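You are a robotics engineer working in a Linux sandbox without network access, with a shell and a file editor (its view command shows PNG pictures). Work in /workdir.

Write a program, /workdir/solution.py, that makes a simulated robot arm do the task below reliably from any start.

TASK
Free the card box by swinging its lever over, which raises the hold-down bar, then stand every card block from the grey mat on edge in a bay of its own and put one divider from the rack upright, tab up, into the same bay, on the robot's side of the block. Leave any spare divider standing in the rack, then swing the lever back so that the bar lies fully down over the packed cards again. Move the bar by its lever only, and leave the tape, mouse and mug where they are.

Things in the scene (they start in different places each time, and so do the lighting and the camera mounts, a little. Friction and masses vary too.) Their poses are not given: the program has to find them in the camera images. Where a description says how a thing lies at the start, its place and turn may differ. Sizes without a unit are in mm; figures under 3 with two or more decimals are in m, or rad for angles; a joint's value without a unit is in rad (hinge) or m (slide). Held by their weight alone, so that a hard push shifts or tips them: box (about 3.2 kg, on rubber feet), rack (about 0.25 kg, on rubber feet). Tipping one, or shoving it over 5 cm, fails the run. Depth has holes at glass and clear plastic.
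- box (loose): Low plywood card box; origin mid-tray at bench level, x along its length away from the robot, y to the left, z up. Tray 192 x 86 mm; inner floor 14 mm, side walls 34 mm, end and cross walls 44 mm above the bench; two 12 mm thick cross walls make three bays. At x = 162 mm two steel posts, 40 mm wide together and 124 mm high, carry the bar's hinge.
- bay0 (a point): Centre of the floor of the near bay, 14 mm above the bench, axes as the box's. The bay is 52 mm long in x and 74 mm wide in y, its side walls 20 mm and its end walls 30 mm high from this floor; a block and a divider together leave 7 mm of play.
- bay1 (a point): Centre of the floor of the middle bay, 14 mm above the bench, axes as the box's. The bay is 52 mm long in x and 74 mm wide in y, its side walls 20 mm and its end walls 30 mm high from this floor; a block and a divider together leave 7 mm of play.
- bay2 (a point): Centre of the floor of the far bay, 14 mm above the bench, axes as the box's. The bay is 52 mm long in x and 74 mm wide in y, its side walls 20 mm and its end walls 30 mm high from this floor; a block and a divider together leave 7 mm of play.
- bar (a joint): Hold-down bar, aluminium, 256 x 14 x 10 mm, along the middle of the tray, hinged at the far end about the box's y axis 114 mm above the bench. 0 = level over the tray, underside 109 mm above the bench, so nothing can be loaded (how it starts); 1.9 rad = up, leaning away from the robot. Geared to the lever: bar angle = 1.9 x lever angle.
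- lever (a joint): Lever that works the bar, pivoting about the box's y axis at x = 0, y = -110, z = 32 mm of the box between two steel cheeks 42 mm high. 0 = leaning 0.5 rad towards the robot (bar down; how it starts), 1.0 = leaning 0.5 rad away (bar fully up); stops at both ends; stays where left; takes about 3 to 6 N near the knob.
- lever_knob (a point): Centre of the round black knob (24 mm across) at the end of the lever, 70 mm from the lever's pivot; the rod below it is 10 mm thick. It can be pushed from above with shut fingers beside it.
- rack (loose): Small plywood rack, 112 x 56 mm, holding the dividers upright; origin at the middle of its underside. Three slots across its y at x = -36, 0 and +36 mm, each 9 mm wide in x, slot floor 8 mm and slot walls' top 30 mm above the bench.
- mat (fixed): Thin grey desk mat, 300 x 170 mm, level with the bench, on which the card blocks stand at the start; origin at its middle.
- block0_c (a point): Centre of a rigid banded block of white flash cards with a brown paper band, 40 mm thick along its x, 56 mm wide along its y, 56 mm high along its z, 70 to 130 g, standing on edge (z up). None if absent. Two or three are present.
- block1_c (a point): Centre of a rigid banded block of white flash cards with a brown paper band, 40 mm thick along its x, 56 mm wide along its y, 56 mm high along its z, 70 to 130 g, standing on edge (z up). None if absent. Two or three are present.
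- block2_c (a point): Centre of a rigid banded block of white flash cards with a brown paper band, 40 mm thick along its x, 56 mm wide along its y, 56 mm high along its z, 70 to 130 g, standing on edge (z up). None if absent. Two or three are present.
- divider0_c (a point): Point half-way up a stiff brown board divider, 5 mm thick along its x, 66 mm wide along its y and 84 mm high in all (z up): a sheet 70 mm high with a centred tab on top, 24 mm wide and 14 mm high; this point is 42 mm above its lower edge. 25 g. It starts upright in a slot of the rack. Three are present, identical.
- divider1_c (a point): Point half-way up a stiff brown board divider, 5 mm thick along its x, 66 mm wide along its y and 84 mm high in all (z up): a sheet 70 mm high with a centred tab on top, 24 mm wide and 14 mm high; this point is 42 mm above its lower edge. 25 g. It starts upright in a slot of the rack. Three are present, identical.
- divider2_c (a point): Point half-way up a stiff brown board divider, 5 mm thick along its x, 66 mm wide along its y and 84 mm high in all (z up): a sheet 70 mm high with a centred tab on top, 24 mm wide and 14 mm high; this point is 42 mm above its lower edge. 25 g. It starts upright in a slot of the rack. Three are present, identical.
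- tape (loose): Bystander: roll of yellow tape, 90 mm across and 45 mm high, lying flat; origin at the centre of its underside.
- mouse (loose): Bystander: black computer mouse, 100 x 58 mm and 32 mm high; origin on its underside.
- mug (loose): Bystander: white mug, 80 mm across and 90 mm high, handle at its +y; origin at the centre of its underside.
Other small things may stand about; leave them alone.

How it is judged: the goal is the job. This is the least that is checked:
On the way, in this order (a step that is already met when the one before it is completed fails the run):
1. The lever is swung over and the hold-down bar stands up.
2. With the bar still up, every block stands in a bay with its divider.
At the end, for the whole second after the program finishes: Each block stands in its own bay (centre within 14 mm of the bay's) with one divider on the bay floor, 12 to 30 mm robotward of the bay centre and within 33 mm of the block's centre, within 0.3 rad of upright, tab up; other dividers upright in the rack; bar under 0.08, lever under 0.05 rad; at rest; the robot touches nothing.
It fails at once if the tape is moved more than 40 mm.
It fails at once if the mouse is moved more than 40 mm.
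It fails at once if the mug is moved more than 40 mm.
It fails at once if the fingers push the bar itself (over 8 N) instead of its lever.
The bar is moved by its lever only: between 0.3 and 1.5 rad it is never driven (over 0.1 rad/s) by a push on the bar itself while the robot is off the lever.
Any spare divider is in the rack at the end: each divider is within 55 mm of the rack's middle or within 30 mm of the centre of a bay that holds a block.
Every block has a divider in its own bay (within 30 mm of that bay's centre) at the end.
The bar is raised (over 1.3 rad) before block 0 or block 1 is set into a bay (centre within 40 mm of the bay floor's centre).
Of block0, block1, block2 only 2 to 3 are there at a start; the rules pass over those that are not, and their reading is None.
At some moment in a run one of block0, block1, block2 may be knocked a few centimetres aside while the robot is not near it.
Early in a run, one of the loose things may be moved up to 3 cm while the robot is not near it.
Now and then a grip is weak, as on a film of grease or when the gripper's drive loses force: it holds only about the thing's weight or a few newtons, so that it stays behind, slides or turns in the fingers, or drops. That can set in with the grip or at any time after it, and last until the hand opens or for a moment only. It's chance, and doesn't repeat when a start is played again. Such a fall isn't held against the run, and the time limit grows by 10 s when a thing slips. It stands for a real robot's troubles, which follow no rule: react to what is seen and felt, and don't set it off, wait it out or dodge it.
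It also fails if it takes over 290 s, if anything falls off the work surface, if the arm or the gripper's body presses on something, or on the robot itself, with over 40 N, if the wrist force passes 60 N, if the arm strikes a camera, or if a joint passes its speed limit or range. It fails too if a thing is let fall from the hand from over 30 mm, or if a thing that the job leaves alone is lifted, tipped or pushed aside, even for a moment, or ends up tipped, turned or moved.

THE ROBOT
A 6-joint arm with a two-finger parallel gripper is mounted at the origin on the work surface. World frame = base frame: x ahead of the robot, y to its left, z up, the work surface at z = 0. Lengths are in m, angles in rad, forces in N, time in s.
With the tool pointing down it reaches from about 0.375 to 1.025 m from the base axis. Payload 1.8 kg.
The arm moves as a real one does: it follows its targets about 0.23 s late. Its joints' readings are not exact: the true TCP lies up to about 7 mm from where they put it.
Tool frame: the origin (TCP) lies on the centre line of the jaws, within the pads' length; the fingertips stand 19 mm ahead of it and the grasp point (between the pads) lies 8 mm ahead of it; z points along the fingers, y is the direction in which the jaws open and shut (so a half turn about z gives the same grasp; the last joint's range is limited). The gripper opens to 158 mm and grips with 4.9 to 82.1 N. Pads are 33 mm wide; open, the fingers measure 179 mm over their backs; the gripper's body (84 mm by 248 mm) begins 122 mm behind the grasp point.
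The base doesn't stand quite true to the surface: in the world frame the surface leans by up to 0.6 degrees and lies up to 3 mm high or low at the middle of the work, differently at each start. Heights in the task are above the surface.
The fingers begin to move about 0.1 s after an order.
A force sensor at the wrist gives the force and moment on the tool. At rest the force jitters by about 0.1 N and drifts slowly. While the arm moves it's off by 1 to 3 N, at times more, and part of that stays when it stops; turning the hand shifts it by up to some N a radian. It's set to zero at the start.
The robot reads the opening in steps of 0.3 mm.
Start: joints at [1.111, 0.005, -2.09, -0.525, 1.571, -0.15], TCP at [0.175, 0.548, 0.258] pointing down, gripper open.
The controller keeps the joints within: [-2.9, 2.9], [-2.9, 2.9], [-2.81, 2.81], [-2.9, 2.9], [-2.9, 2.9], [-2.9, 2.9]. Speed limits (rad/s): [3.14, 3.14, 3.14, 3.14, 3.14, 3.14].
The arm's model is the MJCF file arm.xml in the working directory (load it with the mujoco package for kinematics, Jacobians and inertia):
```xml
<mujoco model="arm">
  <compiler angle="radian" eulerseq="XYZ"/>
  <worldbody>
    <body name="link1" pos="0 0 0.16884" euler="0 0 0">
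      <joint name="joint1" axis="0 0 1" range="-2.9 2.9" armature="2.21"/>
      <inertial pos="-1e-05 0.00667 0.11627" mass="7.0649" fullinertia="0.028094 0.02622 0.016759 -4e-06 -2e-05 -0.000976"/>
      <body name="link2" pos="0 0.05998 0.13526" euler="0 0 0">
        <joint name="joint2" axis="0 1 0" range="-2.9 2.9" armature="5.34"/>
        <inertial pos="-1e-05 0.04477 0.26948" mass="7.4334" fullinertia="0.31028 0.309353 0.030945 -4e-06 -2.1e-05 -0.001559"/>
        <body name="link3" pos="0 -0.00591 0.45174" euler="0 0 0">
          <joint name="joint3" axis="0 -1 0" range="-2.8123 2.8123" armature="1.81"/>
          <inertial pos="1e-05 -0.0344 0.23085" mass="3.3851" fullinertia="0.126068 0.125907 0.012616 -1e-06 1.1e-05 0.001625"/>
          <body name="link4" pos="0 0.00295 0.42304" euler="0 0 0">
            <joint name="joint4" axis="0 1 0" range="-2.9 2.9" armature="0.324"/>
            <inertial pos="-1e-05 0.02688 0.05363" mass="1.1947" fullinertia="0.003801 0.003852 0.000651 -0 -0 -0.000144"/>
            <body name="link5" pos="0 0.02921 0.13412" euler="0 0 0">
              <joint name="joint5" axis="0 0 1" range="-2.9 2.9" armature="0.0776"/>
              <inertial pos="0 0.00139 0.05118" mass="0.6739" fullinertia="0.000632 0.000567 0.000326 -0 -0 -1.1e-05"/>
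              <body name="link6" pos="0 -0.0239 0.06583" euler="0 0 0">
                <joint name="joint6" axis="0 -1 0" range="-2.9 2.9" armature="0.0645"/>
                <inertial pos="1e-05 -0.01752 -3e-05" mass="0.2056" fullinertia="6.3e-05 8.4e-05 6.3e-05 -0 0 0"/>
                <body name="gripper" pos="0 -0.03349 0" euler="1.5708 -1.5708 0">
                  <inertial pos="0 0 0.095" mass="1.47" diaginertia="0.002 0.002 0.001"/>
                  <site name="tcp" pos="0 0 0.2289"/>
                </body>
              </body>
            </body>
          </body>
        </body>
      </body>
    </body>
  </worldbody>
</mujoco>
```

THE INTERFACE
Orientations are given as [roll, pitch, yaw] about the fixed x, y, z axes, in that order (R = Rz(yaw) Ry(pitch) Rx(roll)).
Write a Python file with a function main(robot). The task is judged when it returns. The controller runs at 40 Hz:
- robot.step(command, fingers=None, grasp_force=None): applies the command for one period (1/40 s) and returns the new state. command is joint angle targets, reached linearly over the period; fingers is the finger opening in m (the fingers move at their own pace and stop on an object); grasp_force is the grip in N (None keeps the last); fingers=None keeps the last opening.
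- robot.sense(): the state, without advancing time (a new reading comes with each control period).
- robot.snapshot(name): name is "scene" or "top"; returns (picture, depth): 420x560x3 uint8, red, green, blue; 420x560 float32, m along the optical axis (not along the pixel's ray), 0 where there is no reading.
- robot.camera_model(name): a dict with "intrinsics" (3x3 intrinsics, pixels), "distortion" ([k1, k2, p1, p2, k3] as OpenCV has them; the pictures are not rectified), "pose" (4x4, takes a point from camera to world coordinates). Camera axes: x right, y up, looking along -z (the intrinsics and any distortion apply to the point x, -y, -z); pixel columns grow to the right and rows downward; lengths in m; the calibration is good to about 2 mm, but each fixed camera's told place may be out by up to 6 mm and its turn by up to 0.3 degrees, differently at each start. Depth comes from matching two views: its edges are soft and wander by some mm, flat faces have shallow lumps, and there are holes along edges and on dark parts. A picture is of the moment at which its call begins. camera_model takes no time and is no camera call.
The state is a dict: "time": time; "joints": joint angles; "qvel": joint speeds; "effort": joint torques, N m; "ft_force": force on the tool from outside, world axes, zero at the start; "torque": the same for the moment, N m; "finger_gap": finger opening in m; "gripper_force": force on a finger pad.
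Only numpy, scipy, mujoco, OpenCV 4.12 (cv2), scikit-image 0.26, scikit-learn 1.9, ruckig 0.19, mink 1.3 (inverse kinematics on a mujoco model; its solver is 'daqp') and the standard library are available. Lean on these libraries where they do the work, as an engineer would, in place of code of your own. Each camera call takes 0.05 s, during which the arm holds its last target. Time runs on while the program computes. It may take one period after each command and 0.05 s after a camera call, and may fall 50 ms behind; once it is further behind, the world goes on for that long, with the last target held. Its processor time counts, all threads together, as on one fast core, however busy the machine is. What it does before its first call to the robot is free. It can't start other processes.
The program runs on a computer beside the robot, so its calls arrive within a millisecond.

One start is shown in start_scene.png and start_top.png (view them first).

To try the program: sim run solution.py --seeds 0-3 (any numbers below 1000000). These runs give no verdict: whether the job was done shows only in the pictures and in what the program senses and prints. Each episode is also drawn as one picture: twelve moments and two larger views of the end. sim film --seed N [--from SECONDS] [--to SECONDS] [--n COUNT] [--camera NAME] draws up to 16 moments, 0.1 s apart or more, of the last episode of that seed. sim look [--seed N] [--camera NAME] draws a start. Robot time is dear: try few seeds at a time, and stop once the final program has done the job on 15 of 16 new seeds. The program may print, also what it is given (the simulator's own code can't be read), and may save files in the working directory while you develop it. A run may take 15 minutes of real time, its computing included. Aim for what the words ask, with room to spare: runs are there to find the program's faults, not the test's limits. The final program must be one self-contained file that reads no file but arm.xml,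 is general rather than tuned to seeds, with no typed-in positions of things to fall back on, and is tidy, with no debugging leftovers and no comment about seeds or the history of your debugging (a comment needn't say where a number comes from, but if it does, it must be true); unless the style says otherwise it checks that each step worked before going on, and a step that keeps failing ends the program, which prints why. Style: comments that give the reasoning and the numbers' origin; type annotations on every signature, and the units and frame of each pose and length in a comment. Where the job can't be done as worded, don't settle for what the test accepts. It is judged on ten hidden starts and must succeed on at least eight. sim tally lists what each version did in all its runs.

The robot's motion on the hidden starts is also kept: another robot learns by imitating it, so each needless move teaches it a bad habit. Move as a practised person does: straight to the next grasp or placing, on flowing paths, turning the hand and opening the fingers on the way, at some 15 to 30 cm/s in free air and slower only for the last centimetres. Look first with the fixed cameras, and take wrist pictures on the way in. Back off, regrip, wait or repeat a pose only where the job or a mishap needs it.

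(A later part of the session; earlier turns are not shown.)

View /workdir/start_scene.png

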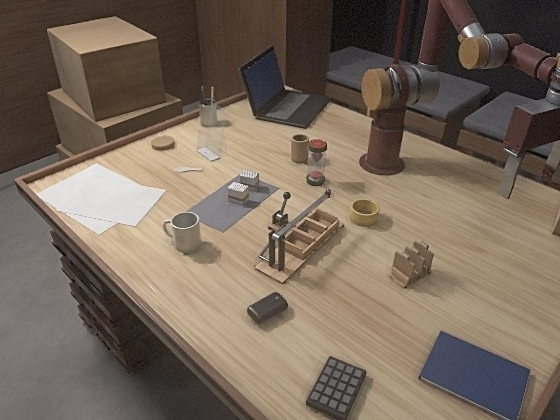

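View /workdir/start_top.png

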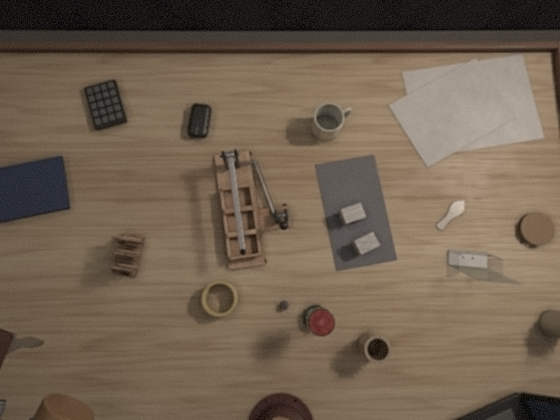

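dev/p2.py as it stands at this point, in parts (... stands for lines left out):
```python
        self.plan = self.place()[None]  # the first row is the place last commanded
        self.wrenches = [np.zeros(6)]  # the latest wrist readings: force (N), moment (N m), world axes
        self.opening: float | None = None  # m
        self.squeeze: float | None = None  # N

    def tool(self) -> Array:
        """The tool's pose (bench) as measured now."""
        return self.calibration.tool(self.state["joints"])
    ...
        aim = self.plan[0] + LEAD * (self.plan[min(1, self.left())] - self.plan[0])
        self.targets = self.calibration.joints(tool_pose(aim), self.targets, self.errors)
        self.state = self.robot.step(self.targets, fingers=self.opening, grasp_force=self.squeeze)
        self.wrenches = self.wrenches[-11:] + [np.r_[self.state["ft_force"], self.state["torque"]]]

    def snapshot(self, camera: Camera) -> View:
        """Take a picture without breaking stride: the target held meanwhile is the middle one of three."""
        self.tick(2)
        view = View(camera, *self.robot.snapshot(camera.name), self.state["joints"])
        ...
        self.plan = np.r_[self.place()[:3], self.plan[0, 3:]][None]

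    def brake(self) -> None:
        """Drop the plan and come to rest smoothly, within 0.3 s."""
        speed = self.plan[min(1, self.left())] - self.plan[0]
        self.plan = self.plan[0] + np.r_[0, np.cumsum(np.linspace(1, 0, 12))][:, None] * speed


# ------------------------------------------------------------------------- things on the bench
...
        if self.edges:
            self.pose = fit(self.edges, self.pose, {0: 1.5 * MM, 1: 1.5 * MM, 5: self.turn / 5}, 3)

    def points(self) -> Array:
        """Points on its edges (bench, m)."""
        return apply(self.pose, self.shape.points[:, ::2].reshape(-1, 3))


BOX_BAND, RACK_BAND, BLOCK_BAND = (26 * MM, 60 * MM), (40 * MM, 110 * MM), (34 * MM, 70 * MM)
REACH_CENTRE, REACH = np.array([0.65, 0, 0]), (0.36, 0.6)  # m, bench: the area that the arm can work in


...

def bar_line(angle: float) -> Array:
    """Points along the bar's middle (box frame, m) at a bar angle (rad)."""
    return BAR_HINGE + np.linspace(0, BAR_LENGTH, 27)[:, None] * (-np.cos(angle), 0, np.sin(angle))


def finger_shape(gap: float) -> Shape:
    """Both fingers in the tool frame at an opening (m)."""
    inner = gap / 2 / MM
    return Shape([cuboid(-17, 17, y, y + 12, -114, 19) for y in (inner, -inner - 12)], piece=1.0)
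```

```bash
cd /workdir; python - <<'E'
s=open('dev/p1.py').read()
a=s.index("# The block's band"); b=s.index("DIVIDER = Shape")
s=s[:a]+'''BLOCK = Shape([cuboid(-20, 20, -28, 28, 0, 56)], piece=20 * MM)
# From the side the paper band (located in the pictures) would pass for the block's own edges, so
# this variant includes it, standing a little proud.
BANDED_BLOCK = Shape([*BLOCK.parts, cuboid(-20.3, 20.3, -28.3, 28.3, 17, 29)], piece=20 * MM)
'''+s[b:]
s=s.replace('''    def blocks_sight(''','''    def moved(self, change: Array) -> Shape:
        """The same shape in another frame, whose axes are a permutation of its own."""
        return Shape(np.sort(apply(change, self.parts), axis=1), piece=18 * MM)

    def blocks_sight(''')
s=s.replace('''def search(views''','''def search(views''')
s=s.replace('''    def cloud(self, stride: int = 1) -> Array:''','''    def brownness(self, points: Array) -> float:
        """Median (red - blue) / (red + blue) at the bench points (n x 3): near 0 for white and grey."""
        colour = sample(self.picture, self.camera.project(points[None])[0])[0]
        return float(np.median((colour[:, 0] - colour[:, 2]) / (colour[:, 0] + colour[:, 2] + 1)))

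    def cloud(self, stride: int = 1) -> Array:''')
open('dev/p1.py','w').write(s)

s=open('dev/p2.py').read()
s=s.replace('''        self.squeeze: float | None = None  # N
''','''        self.squeeze: float | None = None  # N
        self.watch: Callable[[], None] | None = None  # called after every period; may raise a Mishap
''')
s=s.replace('''self.state["torque"]]]
''','''self.state["torque"]]]
        if self.watch:
            self.watch()
''')
s=s.replace('''        """Drop the plan and come to rest smoothly, within 0.3 s."""
        speed = self.plan[min(1, self.left())] - self.plan[0]
        self.plan = self.plan[0] + np.r_[0, np.cumsum(np.linspace(1, 0, 12))][:, None] * speed
''','''        """Drop the plan and come to rest smoothly, within 0.3 s from full speed."""
        step = self.plan[min(1, self.left())] - self.plan[0]
        periods = 2 + int(10 * np.linalg.norm(step[:3]) / (FREE_SPEED * PERIOD))
        self.plan = self.plan[0] + np.r_[0, np.cumsum(np.linspace(1, 0, periods))][:, None] * step
''')
a=s.index("    def points(self)"); b=s.index("BOX_BAND, RACK_BAND")
s=s[:a].rstrip()+'''


class Relief:
    """Height map (m) of what stands on the bench, on a grid in the bench frame."""

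    CELL, CORNER, SIZE = 3 * MM, np.array([-0.1, -0.9]), (600, 440)  # rows run along y, columns along x

    def __init__(self, points: Array = np.zeros((0, 3)), things: Iterable[Screen] = ()) -> None:
        self.heights = np.zeros(self.SIZE, np.float32)
        np.maximum.at(self.heights, self.cells(points), points[:, 2])
        parts = [apply(pose, corners) for shape, pose in things for corners in shape.corners]
        layer = np.zeros_like(self.heights)
        for corners in sorted(parts, key=lambda corners: corners[:, 2].max()):
            outline = np.round((corners[:, :2] - self.CORNER) / self.CELL * 16).astype(np.int32)
            cv2.fillConvexPoly(layer, cv2.convexHull(outline), float(corners[:, 2].max()), shift=4)
        self.heights = np.maximum(self.heights, layer)

    def cells(self, points: Array) -> tuple[Array, Array]:
        """Rows and columns under bench points."""
        index = np.rint((points[..., :2] - self.CORNER) / self.CELL).astype(int)
        return np.clip(index[..., 1], 0, self.SIZE[0] - 1), np.clip(index[..., 0], 0, self.SIZE[1] - 1)

    def grown(self, margin: float) -> Relief:
        """Widen everything by a margin (m), in place."""
        width = 2 * round(margin / self.CELL) + 1
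        self.heights = cv2.dilate(self.heights, cv2.getStructuringElement(cv2.MORPH_ELLIPSE, (width, width)))
        return self

    def room(self, points: Array) -> Array:
        """Least height (m) above the relief within each set (the last but one axis) of bench points."""
        return (points[..., 2] - self.heights[self.cells(points)]).min(-1)


'''+s[b:]
a=s.index("def finger_shape")
s=s[:a]+'''def finger_shape(gap: float) -> Shape:
    """Both fingers in the tool frame at an opening (m)."""
    inner = gap / 2 / MM
    return Shape([cuboid(-16.5, 16.5, y, y + 10.5, -114, 19) for y in (inner, -inner - 10.5)], piece=50 * MM)


# The housing with the fingers' carriers, and the bracket seen on its -x side; tool frame.
HAND_BODY = Shape([cuboid(-25, 25, -124, 124, -229, -114), cuboid(-59, -25, -15, 15, -145, -114)], piece=60 * MM)


def outline(shape: Shape) -> Array:
    """Corners and points along the edges of a shape (n x 3, own frame, m)."""
    return np.vstack([shape.corners.reshape(-1, 3), shape.points.reshape(-1, 3)])


def leaning(slot: int, lean: float) -> Array:
    """Pose in the rack's frame of a divider that leans (rad, towards +x) about the middle of its slot's depth."""
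    middle = (SLOT_WALL_TOP - SLOT_FLOOR) / 2
    return rigid((0, lean, 0), (SLOT_X[slot], 0, SLOT_FLOOR + middle)) @ planar(0, 0, -middle)


def find_fallen(views: Sequence[View], shape: Shape, known: Relief, near: Array) -> Array | None:
    """Pose (bench) of a block or divider that has dropped near a point (m), however it lies.

    The top view (the first) shows patches that rise above the known relief. Each patch's largest
    plane is tried as each kind of face the thing has, and the pictures' edges pick the winner.
    """
    cloud = views[0].cloud()
    cloud = cloud[(np.linalg.norm(cloud[:, :2] - near[:2], axis=1) < 0.25) & (cloud[:, 2] < 0.15)]
    rise = known.room(cloud[:, None])
    cloud, rise = cloud[rise > DIVIDER_THICKNESS / 2], rise[rise > DIVIDER_THICKNESS / 2]
    mask = cv2.morphologyEx((Relief(cloud).heights > 0).astype(np.uint8), cv2.MORPH_CLOSE, np.ones((2, 2), np.uint8))
    labels = cv2.connectedComponents(cv2.morphologyEx(mask, cv2.MORPH_OPEN, np.ones((5, 5), np.uint8)))[1][known.cells(cloud)]
    bulk = np.bincount(labels, np.minimum(rise, 8 * MM) * (labels > 0), minlength=1)
    # Each face's frame: origin at its middle, z out of it. The period (rad) is that of its symmetry.
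    if shape is BLOCK:
        faces = [(planar(0, 0, -BLOCK_HEIGHT), np.pi),
                 (rigid((0, np.pi / 2, 0), (-BLOCK_HEIGHT / 2, 0, -BLOCK_THICKNESS / 2)), np.pi / 2)]
    else:
        faces = [(rigid((0, np.pi / 2, 0), (-38 * MM, 0, -DIVIDER_THICKNESS / 2)), 2 * np.pi)]
    best, best_support = None, 0.3
    for label in np.argsort(-bulk)[:3]:
        patch = cloud[labels == label]
        if label == 0 or len(patch) < 100:
            continue
        frame = main_plane(patch)
        for face, period in faces:
            laid = shape.moved(face)
            lowest = laid.parts[:, 0, 2].min()
            level = frame[2, 2] == 1 and abs(frame[2, 3] + lowest) < 4 * MM
            if frame[2, 3] + lowest * frame[2, 2] < -4 * MM:  # it would reach into the bench
                continue
            for yaw in np.arange(0, period, np.pi / 12):
                start = (planar(*frame[:2, 3], -lowest) if level else frame) @ planar(0, 0, 0, yaw)
                edge_sets = [Edges(view, laid, start) for view in views]
                pose = fit(edge_sets, start, {0: 12 * MM, 1: 12 * MM, 5: 0.15})
                support = mean_support(edge_sets, pose)
                if support > best_support:
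                    best, best_support = pose @ face, support
        print('patch',len(patch),frame[:3,3]*1e3,frame[:3,2],best_support)
    return best


def main_plane(points: Array) -> Array:
    """Frame (bench) in the middle of the largest plane among bench points, with z out of it, upwards."""
    triples = points[np.random.default_rng(0).integers(len(points), size=(150, 3))]
    normals = np.cross(triples[:, 1] - triples[:, 0], triples[:, 2] - triples[:, 0])
    normals /= np.linalg.norm(normals, axis=1, keepdims=True) + 1e-12
    on_plane = abs(((points - triples[:, :1]) * normals[:, None]).sum(2)) < 3 * MM
    inliers = points[on_plane[(on_plane.sum(1) * (abs(normals[:, 2]) > 0.3)).argmax()]]
    normal = np.linalg.svd(inliers - inliers.mean(0), full_matrices=False)[2][2]
    axis = np.cross((0, 0, 1), normal * np.sign(normal[2]))
    slope = np.arcsin(min(np.linalg.norm(axis), 1))
    # The depth's lumps tilt a small face by up to about 0.1 rad, so less than that counts as level.
    return rigid(axis / np.sin(slope) * slope if slope > 0.12 else (0, 0, 0), inliers.mean(0))


'''
open('dev/p2.py','w').write(s)
E
cat > dev/p3.py <<'E'
# --------------------------------------------------------------------------------------- job

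BLOCK_BITE, DIVIDER_BITE = 30 * MM, 24 * MM  # of the fingertips; in a bay they clear the walls and the block
BLOCK_SEAT = 4.5 * MM  # beyond the bay's centre: 1.5 mm from the far wall, leaving the gap for the divider
CLEARANCE = 18 * MM  # over whatever the hand passes
TRIES = 4  # for each step


class Mishap(Exception):
    """A step went wrong in a way that another try can mend."""


@dataclass
class Load:
    """What the hand holds."""
    shape: Shape
    width: float  # m, between the pads
    grip: Array  # its pose in the tool frame
    source: Array  # the hand's place where it was taken
    release: float  # m, the opening that lets it go


class Job:
    """The packing job, and what is known about the bench."""

    def __init__(self, robot: Any, kinematics: Kinematics) -> None:
        self.cameras = {name: Camera(name, robot.camera_model(name)) for name in CAMERAS}
        self.calibration = Calibration(self.cameras, kinematics)
        self.hand_doubt = 16 * MM  # how far the hand may be from where it is thought to be
        self.lever = 0.0  # rad
        self.load: Load | None = None
        self.lost: list[tuple[Shape, Array]] = []  # what has dropped, and about where (bench, m)
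        self.packed: dict[int, Array] = {}  # poses of the blocks in the box's frame, by bay
        self.divided: dict[int, Array] = {}  # likewise for the dividers
        self.leans = {0: 0.0, 1: 0.0, 2: 0.0}  # rad, of the dividers in the rack, by slot
        joints = robot.sense()["joints"]
        self.views = [View(camera, *robot.snapshot(name), joints) for name, camera in self.cameras.items()]
        self.box, self.blocks, self.rack = self.survey(self.views)
        self.clutter, self.fittings = self.survey_rest(self.views[0])
        self.free_spots: list[Array] = []  # poses (bench) from which blocks have been taken
        self.arm = Arm(robot, self.calibration)

    # ---- looking

    def survey(self, views: list[View]) -> tuple[Thing, list[Thing], Thing]:
        """Find the box, the blocks and the rack in the first pictures, and make both cameras agree on them."""
        for view in views:
            self.calibration.see_bench(view)
        pose, score = search(views[:1], BOX_SHUT, REACH_CENTRE, REACH, np.arange(-0.7, 0.71, 0.07), BOX_BAND)[0]
        if score < 0.2:
            raise Failure("the card box is not to be seen")
        box = Thing(BOX_SHUT, pose, BOX_BAND, 0.05)
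        # Blocks were seen to score 0.7 or more, and other things below 0.5.
        found = search(views[:1], BLOCK, REACH_CENTRE, REACH, np.arange(-1.5, 1.6, 0.2), BLOCK_BAND, 3)
        print('box',score,'blocks',np.array([s for p,s in found]))
        blocks = [Thing(BLOCK, pose, BLOCK_BAND, 0.18) for pose, score in found if score > 0.58]
        if len(blocks) < 2:
            raise Failure("fewer than two card blocks are to be seen")
        for thing in [*blocks, box]:
            singles = [Thing(thing.shape, thing.seek([view], 18 * MM)[0], thing.band, thing.turn) for view in views]
            for single, view in zip(singles, views):
                single.measure([view])
            thing.pose, thing.edges = singles[0].pose, singles[0].edges + singles[1].edges
            self.calibration.see_thing(thing.edges, thing.pose)
        # Thin dividers show poorly in the depth, where the mug can rival them; but they are brown.
        shape = rack_shape(self.leans)
        found = search(views, shape, REACH_CENTRE, REACH, np.arange(-1.5, 1.6, 0.15), RACK_BAND, 4)
        sheets = np.array([(x, y, 0.06) for x in SLOT_X for y in (-0.02, 0, 0.02)])
        print('rack',[(round(s,2),round(views[1].brownness(apply(p, sheets)),2)) for p,s in found])
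        pose, score = max(found, key=lambda pair: pair[1] + min(views[1].brownness(apply(pair[0], sheets)), 0.15))
        if score < 0.3:
            raise Failure("the rack with its dividers is not to be seen")
        rack = Thing(shape, pose, RACK_BAND, 0.1)
        rack.pose = rack.seek(views, 6 * MM)[0]
        rack.measure(views)
        return box, blocks, rack

    def survey_rest(self, top: View) -> tuple[Array, Array]:
        """Points (m) on the bystanders, in the bench frame, and on the lever's linkage, in the box's frame."""
        cloud = top.cloud(2)
        cloud = cloud[(cloud[:, 2] > 7 * MM) & (cloud[:, 2] < 0.22)]  # above the noise, below the parked hand
        local = apply(np.linalg.inv(self.box.pose), cloud)
        on_linkage = ((local[:, :2] > (-0.05, -0.15)) & (local[:, :2] < (0.18, -0.05))).all(1) & (local[:, 1] > 0.4 * local[:, 0] - 0.16)
        fittings, cloud = local[on_linkage & (local[:, 2] < 45 * MM)], cloud[~on_linkage]
        for thing in [self.box, self.rack, *self.blocks]:
            local = apply(np.linalg.inv(thing.pose), cloud)[:, :2]
            low, high = thing.shape.parts[:, 0, :2].min(0), thing.shape.parts[:, 1, :2].max(0)
            cloud = cloud[((local < low - 18 * MM) | (local > high + 18 * MM)).any(1)]  # depth smears edges
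        return cloud, fittings

    def look(self) -> list[View]:
        """Take a picture with each camera (top, scene), and refine the calibration on the hand in them."""
        views = {}
        for name in ("scene", "top"):  # the scene camera shows more of the housing, so it leads
            views[name] = self.arm.snapshot(self.cameras[name])
            a=self.arm.tool()
            if self.calibration.see_hand(views[name], self.hand_doubt):
                self.hand_doubt = self.hand_doubt / 2 if self.hand_doubt > 6 * MM else 0.0
            dd=(self.arm.tool()-a)[:3,3]*1e3
            if abs(dd).max()>1.2: print('hand',name,dd)
        self.arm.tick()
        self.views = [views[name] for name in CAMERAS]
        return self.views

    def contents(self) -> list[Screen]:
        """The blocks and dividers in the box."""
        return [(shape, self.box.pose @ pose) for shape, poses in ((BLOCK, self.packed), (DIVIDER, self.divided))
                for pose in poses.values()]

    def relief(self, margin: float, without: Thing | None = None) -> Relief:
        """Everything known to stand on the bench, save one thing, widened by a margin (m)."""
        knob = knob_centre(self.lever) + KNOB_RADIUS * np.array([(x, y, 1) for x, y in np.ndindex(3, 3)]) * 0.8 - (0.8 * KNOB_RADIUS, 0.8 * KNOB_RADIUS, -0.2 * KNOB_RADIUS)
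        bar = [bar_line(BAR_UP * self.lever) + (0, y, 5 * MM) for y in (-6 * MM, 0, 6 * MM)]
        things = [(thing.shape, thing.pose) for thing in [self.box, *self.blocks] if thing is not without]
        things += [(RACK_BODY, self.rack.pose), *self.contents()]
        things += [(DIVIDER, self.rack.pose @ leaning(slot, lean)) for slot, lean in self.leans.items()]
        points = np.vstack([self.clutter, apply(self.box.pose, np.vstack([self.fittings, knob, *bar]))])
        return Relief(points, things).grown(margin)

    def follow(self, thing: Thing, views: Sequence[View], screens: Sequence[Screen] = ()) -> None:
        """Update the pose of a thing that someone may have shifted by a few centimetres."""
        rough = thing.seek(views, 40 * MM)[0]
        self.arm.tick()
        far = np.linalg.norm(apply(rough, (0.05, 0, 0)) - apply(thing.pose, (0.05, 0, 0))) > 5 * MM
        thing.measure(views, [*self.contents(), *screens], rough if far else None)
        self.arm.tick()

    def find_standing(self, views: Sequence[View], near: Array, known: Sequence[Thing]) -> Array | None:
        """Rough pose (bench) of a block that stands on the bench near a point (m) and is none of the known ones."""
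        found = search(views, BLOCK, np.r_[near[:2], 0], (0.09, 0.09), np.arange(-1.5, 1.6, 0.2), BLOCK_BAND, 3)
        print('standing',[(p[:2,3]-near[:2],round(s,2)) for p,s in found])
        for pose, score in found:
            top = apply(pose, [[(x, y, BLOCK_HEIGHT) for x in (-0.008, 0.008) for y in (-0.015, 0, 0.015)]])
            level = any(np.median(np.nan_to_num(abs(view.heights(top) - BLOCK_HEIGHT), nan=1)) < 7 * MM for view in views)
            if score > 0.55 and level and all(np.linalg.norm(pose[:2, 3] - other.pose[:2, 3]) > 25 * MM for other in known):
                return pose
        return None

    def follow_block(self, block: Thing, views: Sequence[View]) -> None:
        """Update the pose of a loose block, which may have been knocked aside."""
        if block.score(views) < 0.6 and block.pose[2, 3] == 0:
            self.arm.tick()
            pose = self.find_standing(views, block.pose[:3, 3], [other for other in self.blocks if other is not block])
            if pose is None:
                self.blocks.remove(block)
                self.lost.append((BLOCK, block.pose[:3, 3]))
                raise Mishap("a block is no longer standing where it was")
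            block.pose, block.edges = pose, []
        self.arm.tick()
        block.measure(views, [(self.box.shape, self.box.pose)])

    def measure_leans(self, views: Sequence[View]) -> None:
        """Note which dividers lean in their slots: once jostled they tip by up to 0.18 rad."""
        for slot in self.leans:
            screens = [(RACK_BODY, self.rack.pose)] + [(DIVIDER, self.rack.pose @ leaning(other, lean))
                                                       for other, lean in self.leans.items() if other != slot]
            edge_sets = [Edges(view, DIVIDER, self.rack.pose @ leaning(slot, 0), screens) for view in views]
            leans = np.linspace(-0.2, 0.2, 21)
            support = np.array([mean_support(edge_sets, self.rack.pose @ leaning(slot, lean)) for lean in leans])
            self.leans[slot] = float(leans[np.argmax(support + 0.04 * (abs(leans) < 0.01))])
            print('lean',slot,self.leans[slot],support.max(),support[10])
            self.arm.tick()

    def measure_lever(self, views: Sequence[View]) -> float:
        """The lever's angle (rad) to about 0.05, from where the depth shows the bar."""
        levers = np.linspace(0, 1, 21)
        points = apply(self.box.pose, [bar_line(BAR_UP * lever)[40:-8] for lever in levers])
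        behind = np.nan_to_num(np.hstack([view.behind(points) for view in views]), nan=-1)
        votes = np.maximum(1 - abs(behind - 5 * MM) / (30 * MM), 0).sum(1) - (behind > 60 * MM).sum(1)
        print('lever votes',levers[votes.argmax()],np.sort(votes)[-3:])
        return float(levers[votes.argmax()])

    def divider_in(self, pose: Array, top: View) -> bool | None:
        """Whether a divider's tab is seen about where it would be at this pose (bench); None if hidden."""
        window = np.stack(np.meshgrid(np.linspace(-14, 14, 11), np.linspace(-12, 12, 7), [DIVIDER_HEIGHT / MM - 7]), -1)
        heights = top.heights(apply(pose, window[:, :, 0] * MM)) - pose[2, 3]
        if not (heights < 0.12).mean() > 0.6:
            return None
        ridge = np.median(np.nan_to_num(np.where(heights < 0.12, heights, 0)).max(1))
        print('ridge',ridge*1e3)
        return bool(ridge > BLOCK_HEIGHT + 6 * MM)  # blur lowers the thin tab, but not to the block's height

    def check_box(self, views: Sequence[View]) -> None:
        """Make sure that what was put into the box is there, and that each block leaves room for a divider."""
        for bay, pose in list(self.divided.items()):
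            if self.divider_in(self.box.pose @ pose, views[0]) is False:
                del self.divided[bay]
                self.lost.append((DIVIDER, apply(self.box.pose, pose[:3, 3])))
                raise Mishap(f"no divider is to be seen in bay {bay}")
        for bay in self.packed.keys() - self.divided.keys():
            pose = self.box.pose @ self.packed[bay]
            top = apply(pose, [[(x, y, BLOCK_HEIGHT) for x in (-0.009, 0, 0.009) for y in (-0.017, 0, 0.017)]])
            off = views[0].heights(top) - top[..., 2]
            print('packed',bay,off*1e3)
            if (off < 0.1).all() and (abs(off) > 8 * MM).sum() > 3:
                del self.packed[bay]
                self.lost.append((BLOCK, pose[:3, 3]))
                raise Mishap(f"the block in bay {bay} is not standing on its floor")

    def check_load(self, view: View) -> None:
        """Look whether the load has slid or turned between the pads, and note where it now sits."""
        load, tool = self.load, self.calibration.tool(view.joints)
        pose = tool @ load.grip
        screens = [(finger_shape(load.width), tool), (self.box.shape, self.box.pose), *self.contents()]
        edges = Edges(view, BANDED_BLOCK if load.shape is BLOCK else DIVIDER, pose, screens)
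        # A load slides down and swings about the jaws' axis; it hardly moves sideways.
        pads = planar(*apply(np.linalg.inv(load.grip), (0, 0, 7 * MM)))
        edges.points = edges.points - pads[:3, 3]
        seen = fit([edges], pose @ pads, {2: 22 * MM, 3 + int(abs(load.grip[1, :3]).argmax()): 0.25}, 31)
        gain = mean_support([edges], seen) - mean_support([edges], pose @ pads)
        change = np.linalg.inv(pose) @ seen @ np.linalg.inv(pads)
        print('in hand',change[:3,3]*1e3,cv2.Rodrigues(change[:3,:3])[0].ravel(),len(edges.points),mean_support([edges],seen),gain)
        if gain > 0.1 and np.linalg.norm(change[:3, 3]) > 5 * MM and change[2, 3] < 4 * MM:  # beyond this look's noise
            load.grip = load.grip @ change
            print('slid')

    # ---- moving about

    def hand_points(self, opening: float) -> Array:
        """Points (tool frame, m) outlining the hand at an opening (m), and its load."""
        fingers = outline(finger_shape(opening))
        parts = [outline(HAND_BODY), fingers]
        if self.load:
            parts.append(apply(self.load.grip, outline(self.load.shape)))
        return np.vstack(parts)

    def safe_heights(self, places: Array) -> Array:
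        """Lowest TCP height (m, bench) at each place with hand and load clear of everything below."""
        gap = self.load.width if self.load else max(self.arm.opening or 0, self.arm.state["finger_gap"])
        points = self.hand_points(gap)
        tips = points[points[:, 2] == FINGERTIP]
        points = np.vstack([points, tips * (1, 0.5, 1), tips * (1, 0, 1)])  # nothing may pass between the fingers
        room = self.relief(12 * MM).room(np.array([apply(tool_pose(place), points) for place in places[::2]]))
        return places[:, 2] - np.repeat(room, 2)[:len(places)] + CLEARANCE

    def set_off(self, goal: Array, gently: float = 6 * MM) -> None:
        """Plan a rise, gentle at first (m), and a level move to above the goal as soon as obstacles allow."""
        arm = self.arm
        start, begin = arm.plan[-1], arm.left()
        level = line((goal - start) * (1, 1, 0, 1, 1), FREE_SPEED)
        needed = self.safe_heights(start + level)
        climb = max(needed.max(), goal[2]) + 8 * MM - start[2]
        if climb <= 8 * MM:  # already high enough: glide there
            arm.add(line(np.r_[goal[:2] - start[:2], climb, goal[3:] - start[3:]], FREE_SPEED), begin)
            return
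        # Joint friction makes the hand veer by some mm if it shoots up from rest, so it eases off first.
        gently = min(gently, climb)
        arm.add(line((0, 0, climb - gently), FREE_SPEED), arm.add(line((0, 0, gently), 0.8 * NEAR_SPEED), begin) - 6)
        needed[np.linalg.norm(level * (1, 1, 0, 0.04, 0.04), axis=1) < 1 * MM] = 0  # still in line with the start
        wait = np.searchsorted(arm.plan[begin + 1:, 2], needed) - np.arange(len(level))
        arm.add(level, begin + max(wait.max(), 0))

    def come_down(self, goal: Array, slow: float) -> None:
        """Plan the descent to the goal, slow over the last stretch (m), correcting the aim first."""
        arm = self.arm
        arm.add(line((goal - arm.plan[-1]) * (1, 1, 0, 1, 1), FREE_SPEED))
        drop = arm.plan[-1, 2] - goal[2]
        slow = min(slow, drop)
        fast, creep = -line((0, 0, drop - slow), FREE_SPEED), -line((0, 0, slow), NEAR_SPEED)
        needed = self.safe_heights(arm.plan)
        allowed = np.searchsorted(-fast[:, 2], arm.plan[:, 2] - needed)  # periods of descent at each moment
        aside = np.linalg.norm((arm.plan - goal) * (1, 1, 0, 0.04, 0.04), axis=1) > 1 * MM
        wait = (np.arange(len(needed)) - allowed)[aside].max(initial=0)
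        arm.add(creep, max(arm.add(fast, wait) - 7, wait))  # the overlap keeps the hand from pausing in between

    def approach(self, goal: Callable[[], Array], opening: float, update: Callable[[list[View]], None], slow: float) -> bool:
        """Go to a place that depends on what is seen, with a last look on the way in; False if the hand meets something."""
        arm = self.arm
        self.set_off(goal())
        start = arm.plan[0]
        arm.run(until=24, stop=lambda: bool(np.linalg.norm(arm.plan[0, :2] - start[:2]) > 10 * MM))  # clear of the last thing
        arm.opening = opening
        for periods in (65, 24) if self.hand_doubt else (24,):  # twice while the hand is yet to be found
            arm.run(until=periods)
            update(self.look())
        self.come_down(goal(), slow)
        arm.run(until=24)
        if arm.settle(2.5 * MM, stop=arm.feeler(7)):
            return True
        arm.halt()
        return False

    def grip(self, width: float, squeeze: float) -> list[View]:
        """Shut the fingers with a force (N) on something of this width (m); returns the pictures taken meanwhile."""
        self.arm.opening, self.arm.squeeze = 0.0, squeeze
        views = self.look()
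        for _ in range(30):
            if self.arm.state["gripper_force"] > 0.9 * squeeze:
                break
            self.arm.tick()
        if not self.holds(width):
            raise Mishap(f"the fingers shut to {self.arm.state['finger_gap'] / MM:.0f} mm, not {width / MM:.0f} mm")
        return views

    def holds(self, width: float) -> bool:
        """Whether the finger opening matches this width (m)."""
        return abs(self.arm.state["finger_gap"] - width) < min(4 * MM, width / 2)

    def take(self, shape: Shape, width: float, pose: Array, release: float) -> None:
        """Note that the thing which stood at a pose (bench) is now in the hand, and watch over the grip."""
        grip = np.linalg.inv(self.arm.tool()) @ pose
        print('grip',grip[:3,3]*1e3)
        # The jaws centre it, and square it to the pads.
        axis = grip[:3, int(abs(grip[1, :3]).argmax())]
        centre = apply(grip, (0, 0, shape.parts[:, 1, 2].max() / 2))
        grip = rigid(np.cross(axis * np.sign(axis[1]), (0, 1, 0)), centre * (1, 0, 1)) @ rigid(shift=-centre) @ grip
        self.load = Load(shape, width, grip, self.arm.plan[-1].copy(), release)
        self.arm.watch = self.watch_grip

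    def watch_grip(self) -> None:
        """Raise a Mishap if the load has gone, or if the grip fails while it can still be set back."""
        arm, load = self.arm, self.load
        if not self.holds(load.width):
            self.lost.append((load.shape, arm.place()[:3]))
            arm.opening, arm.watch, self.load = load.release, None, None
            raise Mishap("the load has slipped from the fingers")
        if arm.state["gripper_force"] < 0.5 * arm.squeeze and np.linalg.norm(arm.plan[0] - load.source) < 18 * MM:
            arm.watch = None
            arm.brake()
            arm.add(line(load.source - arm.plan[-1], NEAR_SPEED), arm.left())
            arm.settle(1.5 * MM, stop=arm.feeler(5))
            arm.halt()
            self.lost.append((load.shape, load.source[:3]))
            self.let_go()
            raise Mishap("the grip went weak, so the load was set back")

    def let_go(self) -> None:
        """Open the fingers, taking pictures meanwhile."""
        arm, load = self.arm, self.load
        arm.opening, arm.watch, self.load = load.release, None, None
        self.look()
        for _ in range(20):
            if arm.state["finger_gap"] > load.width + 6 * MM:
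                break
            arm.tick()

    def place_for(self, pose: Array) -> Array:
        """The hand's place that puts the load at a pose (bench)."""
        return place_of(pose @ np.linalg.inv(self.load.grip))

    def lower(self, entry: Array, seat: Array, rim: float) -> Array | None:
        """Lower the load in line with the entry pose, and once past the rim (m above the floor) into the seat.

        Both poses (bench) are those of the load on the floor. If it meets something on the way,
        returns where (x, y from the tool's axis; bench axes, m).
        """
        arm = self.arm
        goal = self.place_for(entry) + (0, 0, 0.5 * MM, 0, 0)  # a hair short, so that nothing is under load at release
        slow = min(rim + 8 * MM, 48 * MM)
        self.come_down(goal, slow)
        arm.add(line(self.place_for(seat) - self.place_for(entry), 0.02), np.argmax(arm.plan[:, 2] < goal[2] + rim - 3 * MM))
        # The wrist reading is only quiet once the arm has slowed down.
        quiet = arm.left() - int(np.argmax(arm.plan[:, 2] < goal[2] + slow - 14 * MM))
        if arm.run(until=quiet, stop=arm.feeler(7)) and arm.settle(0.7 * MM, stop=arm.feeler(4)):
            return None
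        contact = arm.contact(arm.place()[2] - (arm.tool() @ self.load.grip)[2, 3])
        arm.halt()
        return contact

    def deliver(self, aim: Callable[[], tuple[Array, Array]], rim: float, lowest_wall: float, gently: float = 6 * MM,
                update: Callable[[list[View]], None] = lambda views: None) -> Array:
        """Carry the load to the (entry, seat) poses that aim() gives, and let it go; returns its pose (bench).

        The rim and the lowest wall that it could land on are heights (m) above the seat's floor.
        """
        arm, shift = self.arm, np.zeros(3)
        self.set_off(self.place_for(aim()[0]), gently)
        update(self.views)
        for attempt in range(TRIES + 1):
            arm.run(until=30)
            self.check_load(self.look()[1])
            self.follow(self.box, self.views)
            entry, seat = (pose @ rigid(shift=shift) for pose in aim())
            contact = self.lower(entry, seat, rim)
            pose = arm.tool() @ self.load.grip
            height = pose[2, 3] - seat[2, 3]
            print('lowered',apply(np.linalg.inv(seat),pose[:3,3])*1e3,None if contact is None else contact*1e3)
            if height < lowest_wall - 3 * MM:  # a load that slid hangs lower, so this can only be the floor
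                self.let_go()
                return pose
            # It stands on a wall: move away from where it pushed back. A divider is too thin for
            # that to tell along x, but there the height says whether it met the block or the end wall.
            x, y = contact @ seat[:2, :2]
            if height < lowest_wall + 5 * MM and abs(y) > 15 * MM and self.load.width != DIVIDER_WIDTH:
                shift[1] -= np.sign(y) * 3 * MM
            elif self.load.shape is BLOCK:
                shift[0] -= np.sign(x) * 3 * MM
            elif rim > 40 * MM:
                shift[0] += 1.5 * MM if height < 40 * MM else -2 * MM
            else:
                shift[0] = (-1) ** attempt * (1 + attempt // 2) * 2.5 * MM
            arm.add(line((0, 0, rim - height + 8 * MM), 2 * NEAR_SPEED))
            arm.settle(2 * MM)
        raise Failure("the load will not go down into its place")

    # ---- the steps

    def swing(self, end: float) -> None:
        """Straddle the knob and push it along its arc to the stop at this lever angle (rad).

        The jaws lie along the box, which keeps the long housing out of the bar's sweep.
        """
        arm, first, opening, standoff = self.arm, self.lever, 46 * MM, 9 * MM
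        sign = 1 if end else -1

        def place(lever: float, back: float = 0.0) -> Array:
            # While the knob climbs, a pad that rubbed on it would jam it, so the pad climbs faster
            # than the ball's skin. It ends 7 mm below the centre; from 11 mm on it would meet the rod.
            bite = np.interp(abs(lever - end), (0.5, 1), (7 * MM, 16 * MM))
            tcp = knob_centre(lever) + (sign * (opening / 2 - KNOB_RADIUS - back), 0, FINGERTIP - bite)
            return np.r_[apply(self.box.pose, tcp), yaw_of(self.box.pose) + np.pi / 2, 0]

        def update(views: list[View]) -> None:
            self.follow(self.box, views)
            self.check_box(views)

        if not self.approach(lambda: place(first, standoff), opening, update, 8 * MM):
            raise Mishap("the fingers met something beside the knob")
        sweep = max(abs(end - first) - 0.07, 0.01)
        angles = first + sign * sweep * progress(sweep * LEVER_LENGTH, 0.06)
        arm.add(line(place(first) - place(first, standoff), NEAR_SPEED))
        arm.add(np.array([place(angle) for angle in angles]) - place(first), 7)
        arm.add(line(place(end + sign * 0.12) - place(angles[-1]), 0.02), arm.left() - 6)  # feel for the stop
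        jammed, stopped = arm.feeler(22), arm.feeler(9)  # N; the lever itself takes up to 6
        if not (arm.run(until=26, stop=jammed) and arm.settle(0.5 * MM, stop=stopped)):
            arm.halt()
        short = sign * (place(end) - arm.place())[:3] @ self.box.pose[:3, 0]
        print('lever short',short*1e3,arm.wrenches[-1][:3])
        arm.add(line(place(end, 4 * MM) - place(end), NEAR_SPEED))
        self.lever = self.measure_lever(self.look())
        if short > 3 * MM or abs(self.lever - end) > 0.12:
            self.lever = float(np.clip(self.lever, 0.03, 0.97))
            raise Mishap("the lever has not reached its stop")
        self.lever, self.box.shape = end, BOX_OPEN if end else BOX_SHUT

    def block_grasp(self, block: Thing) -> Array:
        """The hand's place for taking a standing block across its width."""
        tcp = apply(block.pose, (0, 0, BLOCK_HEIGHT - BLOCK_BITE + FINGERTIP))
        return np.r_[tcp, half_turn(yaw_of(block.pose)), 0]

    def free_opening(self, block: Thing) -> float:
        """The widest useful opening (m) at which the fingers fit around a block; the least if none does."""
        relief, tool = self.relief(3 * MM, without=block), tool_pose(self.block_grasp(block))
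        openings = np.array([80, 72, 66]) * MM
        return next((gap for gap in openings if relief.room(apply(tool, outline(finger_shape(gap)))) > 0), 64 * MM)

    def load_block(self, bay: int) -> None:
        """Carry a block into the bay and stand it by the far wall."""
        openings = {block: self.free_opening(block) for block in self.blocks}
        block = min(self.blocks, key=lambda thing: (-thing.pose[2, 3], -min(openings[thing], 72 * MM), thing.pose[0, 3]))

        def update(views: list[View]) -> None:
            self.follow_block(block, views)
            self.arm.opening = self.free_opening(block)

        def aim() -> tuple[Array, Array]:
            return tuple(self.box.pose @ planar(BAY_X[bay] + x, 0, BAY_FLOOR) for x in (BLOCK_SEAT / 2, BLOCK_SEAT))

        def meanwhile(views: list[View]) -> None:
            self.follow(self.box, views)
            self.follow(self.rack, views)

        if not self.approach(lambda: self.block_grasp(block), openings[block], update, 6 * MM):
            raise Mishap("the fingers met something on the way down to the block")
        before = block.pose
        views = self.grip(BLOCK_WIDTH, 25)
        block.measure(views[1:], [(finger_shape(openings[block]), self.arm.tool()), (self.box.shape, self.box.pose)],
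                      block.seek(views[1:], 25 * MM)[0])
        if abs(apply(np.linalg.inv(before), block.pose[:3, 3])[0]) > 6 * MM:
            raise Mishap("the block was moved just before it was gripped")
        self.blocks.remove(block)
        if block.pose[2, 3] == 0:
            self.free_spots.append(block.pose)
        self.take(BLOCK, BLOCK_WIDTH, block.pose @ planar(0, 0, 0, self.block_grasp(block)[3] - yaw_of(block.pose)), 76 * MM)
        pose = self.deliver(aim, BAY_WALL_TOP - BAY_FLOOR, SIDE_WALL_TOP - BAY_FLOOR, update=meanwhile)
        self.packed[bay] = planar(*apply(np.linalg.inv(self.box.pose), pose[:3, 3])[:2], BAY_FLOOR)

    def load_divider(self, bay: int) -> None:
        """Carry a divider from the rack into the gap on the robot's side of the bay's block."""
        if not self.leans:
            raise Failure("no divider is left in the rack")
        arm, slot, earlier = self.arm, max(self.leans), self.views

        def tab(which: int) -> float:
            return apply(leaning(which, self.leans[which]), (0, 0, DIVIDER_HEIGHT))[0]

        def grasp(x: float) -> Array:
            tcp = apply(self.rack.pose, (x, 0, SLOT_FLOOR + DIVIDER_HEIGHT - DIVIDER_BITE + FINGERTIP))
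            return np.r_[tcp, yaw_of(self.rack.pose) + np.pi / 2, 0]

        def straddle() -> Array:
            # Over the tab, but aside if the neighbour leans into the near finger's way.
            squeeze = 36 * MM - (tab(slot) - tab(slot - 1)) if slot - 1 in self.leans else 0
            return grasp(tab(slot) + np.clip(squeeze / 2, 0, 7 * MM))

        def update(views: list[View]) -> None:
            if len(self.leans) == len(SLOT_X) and not any(self.leans.values()):
                self.follow(self.rack, views)
            self.measure_leans([*earlier, *views])

        def aim() -> tuple[Array, Array]:
            # It passes the block's top edge well clear, and the lower end wall hugging the block.
            face = self.packed[bay][0, 3] - (BLOCK_THICKNESS + DIVIDER_THICKNESS) / 2
            return tuple(self.box.pose @ planar(face - gap, 0, BAY_FLOOR) for gap in (5 * MM, 1.5 * MM))

        if not self.approach(straddle, 26 * MM, update, 16 * MM):
            raise Mishap("the fingers met something on the way down to the divider")
        if np.linalg.norm(grasp(SLOT_X[slot]) - arm.plan[-1]) > 2 * MM:  # stand it up before the pads force it to
            arm.add(line(grasp(SLOT_X[slot]) - arm.plan[-1], NEAR_SPEED))
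            arm.settle(1.5 * MM)
        views = self.grip(DIVIDER_THICKNESS, 15)
        self.rack.refit()
        self.check_box(views)
        self.check_gap(bay, views)
        del self.leans[slot]
        self.take(DIVIDER, DIVIDER_THICKNESS, self.rack.pose @ leaning(slot, 0), 28 * MM)
        pose = self.deliver(aim, BLOCK_HEIGHT, SIDE_WALL_TOP - BAY_FLOOR, gently=SLOT_WALL_TOP - SLOT_FLOOR + 4 * MM)
        self.divided[bay] = planar(*apply(np.linalg.inv(self.box.pose), pose[:3, 3])[:2], BAY_FLOOR)

    def check_gap(self, bay: int, views: Sequence[View]) -> None:
        """Make sure that the bay's block still leaves a gap for its divider; if not, it is to be set again."""
        block = Thing(BLOCK, self.box.pose @ self.packed[bay], PACKED_BAND, 0.08)
        others = [screen for screen in self.contents() if not np.allclose(screen[1], block.pose)]
        block.measure(views, [(self.box.shape, self.box.pose), *others])
        seen = np.linalg.inv(self.box.pose) @ block.pose
        print('block in bay',(seen-self.packed[bay])[:2,3]*1e3,yaw_of(seen))
        if abs(seen[0, 3] - self.packed[bay][0, 3]) > 3 * MM:  # for less, where the hand left it is the better guess
            self.packed[bay] = seen
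        if self.packed[bay][0, 3] < BAY_X[bay] + 2 * MM:
            del self.packed[bay]
            self.blocks.append(block)
            raise Mishap(f"the block in bay {bay} leaves no room for a divider")

    # ---- after a mishap

    def back_off(self) -> None:
        """Open the fingers and rise clear of whatever they were at."""
        arm = self.arm
        arm.brake()
        if arm.opening == 0:
            arm.opening = max(arm.state["finger_gap"] + 22 * MM, 28 * MM)
            for _ in range(10):
                arm.tick()
        self.set_off(arm.plan[-1] * (1, 1, 1, 1, 0))
        arm.run()
        if self.lever in (0, 1):
            self.follow(self.box, self.look())

    def stand_aside(self, spot: Array) -> list[View]:
        """Move the arm out of both cameras' way to a spot (bench, m), and take quiet pictures."""
        arm = self.arm
        # The wrist and forearm hang over the bench on the hand's right, and more so near the base.
        bearing = np.arctan2(spot[1], spot[0])
        bearing += -0.55 if bearing > 0.15 else 0.75 if bearing < -0.4 else -0.6
        goal = np.array([0.55 * np.cos(bearing), 0.55 * np.sin(bearing), 0.17, arm.plan[-1, 3], 0])
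        self.set_off(goal)
        arm.settle(5 * MM)
        depths = [arm.snapshot(self.cameras["top"]).depth for _ in range(2)]
        views = self.look()
        views[0].depth = np.median([*depths, views[0].depth], axis=0)
        return views

    def find_put_away(self, shape: Shape, spot: Array, views: Sequence[View]) -> bool:
        """Look for a lost thing near a spot (bench, m) where it stands properly, and enter it in the books."""
        if shape is BLOCK:
            pose = self.find_standing(views, spot, self.blocks)
            if pose is not None:
                self.blocks.append(Thing(BLOCK, pose, BLOCK_BAND, 0.18))
                return True
            for bay in set(range(len(BAY_X))) - self.packed.keys():
                block = Thing(BLOCK, self.box.pose @ planar(BAY_X[bay], 0, BAY_FLOOR), PACKED_BAND, 0.08)
                block.pose, score = block.seek(views, 6 * MM)
                top = apply(block.pose, [[(x, y, BLOCK_HEIGHT) for x in (-0.009, 0.009) for y in (-0.017, 0.017)]])
                print('in bay?',bay,score,(views[0].heights(top) - top[..., 2])*1e3)
                if score > 0.5 and (abs(views[0].heights(top) - top[..., 2]) < 6 * MM).all():
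                    block.measure(views, [(self.box.shape, self.box.pose), *self.contents()])
                    self.packed[bay] = np.linalg.inv(self.box.pose) @ block.pose
                    return True
            return False
        for slot in set(range(len(SLOT_X))) - self.leans.keys():
            pose = self.rack.pose @ leaning(slot, 0)
            screens = [(RACK_BODY, self.rack.pose)]
            edge_sets = [Edges(view, DIVIDER, pose, screens) for view in views]
            sheet = apply(pose, [[(0, y, z) for y in (-0.02, 0, 0.02) for z in (0.04, 0.05)]])
            print('in slot?',slot,views[1].behind(sheet)*1e3)
            if self.divider_in(pose, views[0]):
                self.leans[slot] = 0.0
                return True
        for bay in self.packed.keys() - self.divided.keys():
            pose = planar(BAY_X[bay] - 21 * MM, 0, BAY_FLOOR)
            if self.divider_in(self.box.pose @ pose, views[0]):
                self.divided[bay] = pose
                return True
        return False

    def retrieve(self) -> None:
        """Find what was dropped and, unless it stands properly, stand it up on the mat or in the rack."""
        shape, spot = self.lost[-1]
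        if self.find_put_away(shape, spot, self.views):
            self.lost.pop()
            return
        views = self.stand_aside(spot)
        if self.find_put_away(shape, spot, views):
            self.lost.pop()
            return
        pose = find_fallen(views, shape, self.relief(9 * MM), spot)
        if pose is None:
            raise Mishap("what was dropped is not to be seen")
        self.lost[-1] = shape, pose[:3, 3]
        self.stand_up(shape, pose)

    def arm_room(self, place: Array, relief: Relief, opening: float) -> float:
        """Least height (m) of the housing and the wrist above the relief at a place; negative if out of reach."""
        joints, kinematics = self.arm.targets, self.calibration.kinematics
        for share in np.linspace(0, 1, 12)[1:]:
            joints = self.calibration.joints(tool_pose(self.arm.plan[-1] + share * (place - self.arm.plan[-1])), joints, self.arm.errors)
            if abs(joints).max() > 2.75 or abs(np.sin(joints[4])) < 0.25:  # at a limit, or with the wrist in line
                return -1.0
        kinematics.forward(joints)
        wrist = kinematics.data.xpos[4:7, None] + 0.06 * np.array([(0, 0, -1), (1, 0, -0.7), (-1, 0, -0.7), (0, 1, -0.7), (0, -1, -0.7)])
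        return float(relief.room(np.vstack([apply(tool_pose(place), outline(HAND_BODY)), *wrist])))

    def stand_up(self, shape: Shape, pose: Array) -> None:
        """Take a fallen thing at a pose (bench) by its sides with the hand tilted, and tilt the other way to stand it."""
        arm, near, wide = self.arm, self.relief(0), self.relief(15 * MM)
        if shape is BLOCK:
            # Its square faces give it four ways up, and either side may face the robot.
            middle = planar(0, 0, BLOCK_HEIGHT / 2)
            poses = [pose @ middle @ rigid((k * np.pi / 2, 0, 0)) @ np.linalg.inv(middle) for k in range(4)]
            width, anchor, spots = BLOCK_WIDTH, BLOCK_HEIGHT / 2 + 4 * MM, self.free_spots or [planar(*pose[:2, 3], 0)]
            seats = [planar(*spot[:2, 3], 0, yaw) for spot in spots for yaw in (-np.pi / 2, 0, np.pi / 2, np.pi)
                     if wide.room(spot[None, :3, 3]) > -10 * MM]
        else:
            poses, width, anchor = [pose], DIVIDER_WIDTH, 50 * MM
            slot = max(set(range(len(SLOT_X))) - self.leans.keys())
            seats = [self.rack.pose @ leaning(slot, 0) @ planar(0, 0, 0, yaw) for yaw in (0, np.pi)]
        opening = width + 18 * MM
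        fingers, options = outline(finger_shape(opening)), []
        for lying, side, share in itertools.product(poses, (0, np.pi), (0.5, 0.35)):
            lying = lying @ planar(0, 0, 0, side)
            yaw = np.arctan2(-lying[0, 1], lying[1, 1])
            pitch = np.arctan2(lying[:3, 2] @ (np.cos(yaw), np.sin(yaw), 0), lying[2, 2])
            if abs(lying[2, 1]) > 0.6 or abs(pitch) > 2.0:
                continue
            place = np.r_[apply(lying, (0, 0, anchor)), yaw, share * pitch]
            place[:3] -= tool_pose(place)[:3, 2] * 8 * MM
            lift = max(-near.room(apply(tool_pose(place), fingers)), 0)  # the pads' corners go down to what it lies on
            place[2] += lift
            grip = np.linalg.inv(tool_pose(place)) @ lying
            room = self.arm_room(place, wide, opening)
            for seat in seats if room > 0 else ():
                end = place_of(seat @ np.linalg.inv(grip))
                cost = 0.01 * (abs(end[3] - yaw) + abs(yaw - arm.plan[-1, 3]) + abs(pitch)) + 0.03 * np.linalg.norm(end[:2] - place[:2])
                options.append((min(room, self.arm_room(end, wide, opening), 40 * MM), cost + 3 * max(lift - 19 * MM, 0) + 0.1 * abs(lying[2, 1]), place, lying, seat))
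        options = [option for option in options if option[0] > 8 * MM]
        if not options:
            raise Failure("what was dropped lies where the hand cannot take it")
        room, cost, place, lying, seat = max(options, key=lambda option: option[0] - option[1])
        print('stand up',room,cost,place,place_of(seat@np.linalg.inv(lying)@tool_pose(place)))
        self.fallen = [(shape, pose)]
        arm.opening = opening
        self.approach(lambda: place + (0, 0, 1 * MM, 0, 0), opening, lambda views: None, 25 * MM)
        self.fallen = []
        arm.settle(0.5 * MM)
        self.grip(width, 40)
        self.lost.pop()
        self.take(shape, width, lying, opening)
        rim = 0.0 if shape is BLOCK else SLOT_WALL_TOP - SLOT_FLOOR
        self.deliver(lambda: (seat, seat), rim, max(rim, 20 * MM))
        if shape is BLOCK:
            self.blocks.append(Thing(BLOCK, seat, BLOCK_BAND, 0.18))
        else:
            self.leans[slot] = 0.0

    # ---- the whole

    def next_step(self) -> tuple[str, Callable[[], None]] | None:
        """What is to be done next, with a name for it; None when the job is finished."""
        waiting = self.packed.keys() - self.divided.keys()
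        if self.lost:
            return "picking up what was dropped", self.retrieve
        if not self.blocks and not waiting:
            return ("shutting the box", lambda: self.swing(0.0)) if self.lever > 0 else None
        if self.lever < 1:
            return "opening the box", lambda: self.swing(1.0)
        if self.blocks:  # all blocks go in first: that saves turning the hand, and no divider is in their way
            bay = min(set(range(len(BAY_X))) - self.packed.keys())
            return f"putting a block into bay {bay}", lambda: self.load_block(bay)
        return f"putting a divider into bay {max(waiting)}", lambda: self.load_divider(max(waiting))

    def run(self) -> None:
        """Work through the steps, trying each again after a mishap, and end with the hand clear."""
        failures: Counter[str] = Counter()
        while step := self.next_step():
            name, action = step
            try:
                action()
            except Mishap as mishap:
                print(f"While {name}: {mishap}.")
                failures[name] += 1
                self.back_off()
                if failures[name] >= TRIES:
                    raise Failure(f"{name} failed {TRIES} times") from mishap
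        self.arm.add(line((0, 0, 50 * MM), FREE_SPEED), self.arm.left())
        self.arm.settle(1 * MM)


def main(robot: Any) -> None:
    """Entry point."""
    kinematics = Kinematics()
    try:
        job=Job(robot, kinematics); job.run()
        print("Done: the box is packed and shut.",job.calibration.errors[12:26]*1e3)
    except Failure as failure:
        print(f"Stopped: {failure}.")
E
python - <<'E'
s=open('dev/p1.py').read()
s=s.replace("BAY_FLOOR, BAY_WALL_TOP = 14 * MM, 44 * MM","BAY_FLOOR, SIDE_WALL_TOP, BAY_WALL_TOP = 14 * MM, 34 * MM, 44 * MM").replace("import itertools\n","import itertools\nfrom collections import Counter\n")
a=s.index("\n\ndef rack_shape"); b=s.index("\n\n# ----------------------------------------------------------------------------------- cameras")
s=s[:a]+'''# The thickness of the rack's slot walls is an estimate from the pictures.
RACK_BODY = Shape([cuboid(-56, 56, -28, 28, 2, 8),
                   *(cuboid(side - 2.5, side + 2.5, -28, 28, 8, 30) + (x, 0, 0) for x in SLOT_X for side in (-7, 7))],
                  piece=18 * MM)
FULL_RACK = Shape([*RACK_BODY.parts, *(part + (x, 0, SLOT_FLOOR) for x in SLOT_X for part in DIVIDER.parts)],
                  piece=18 * MM)
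'''+s[b:]
open('dev/p1.py','w').write(s)
s=open('dev/p2.py').read()
s=s.replace("np.linspace(0, BAR_LENGTH, 27)","np.linspace(0, BAR_LENGTH, 87)").replace("REACH_CENTRE, REACH =","PACKED_BAND = (56 * MM, 84 * MM)  # for a block in a bay\nREACH_CENTRE, REACH =")
s=s.replace("def finger_shape(","@functools.lru_cache\ndef finger_shape(")
open('dev/p2.py','w').write(s)
s=open('dev/p3.py').read()
s=s.replace("        shape = rack_shape(self.leans)\n        found = search(views, shape,","        found = search(views, FULL_RACK,").replace("rack = Thing(shape, pose","rack = Thing(FULL_RACK, pose")
s=s.replace("things += [(RACK_BODY, self.rack.pose), *self.contents()]","things += [(RACK_BODY, self.rack.pose), *self.contents(), *self.fallen]").replace("        self.packed: dict","        self.fallen: list[Screen] = []  # a dropped thing that has been found, while the hand goes to it\n        self.packed: dict")
open('dev/p3.py','w').write(s)
E
sed -i 's/^import itertools/import functools\nimport itertools/' dev/p1.py
dev/go.sh 2 4
```

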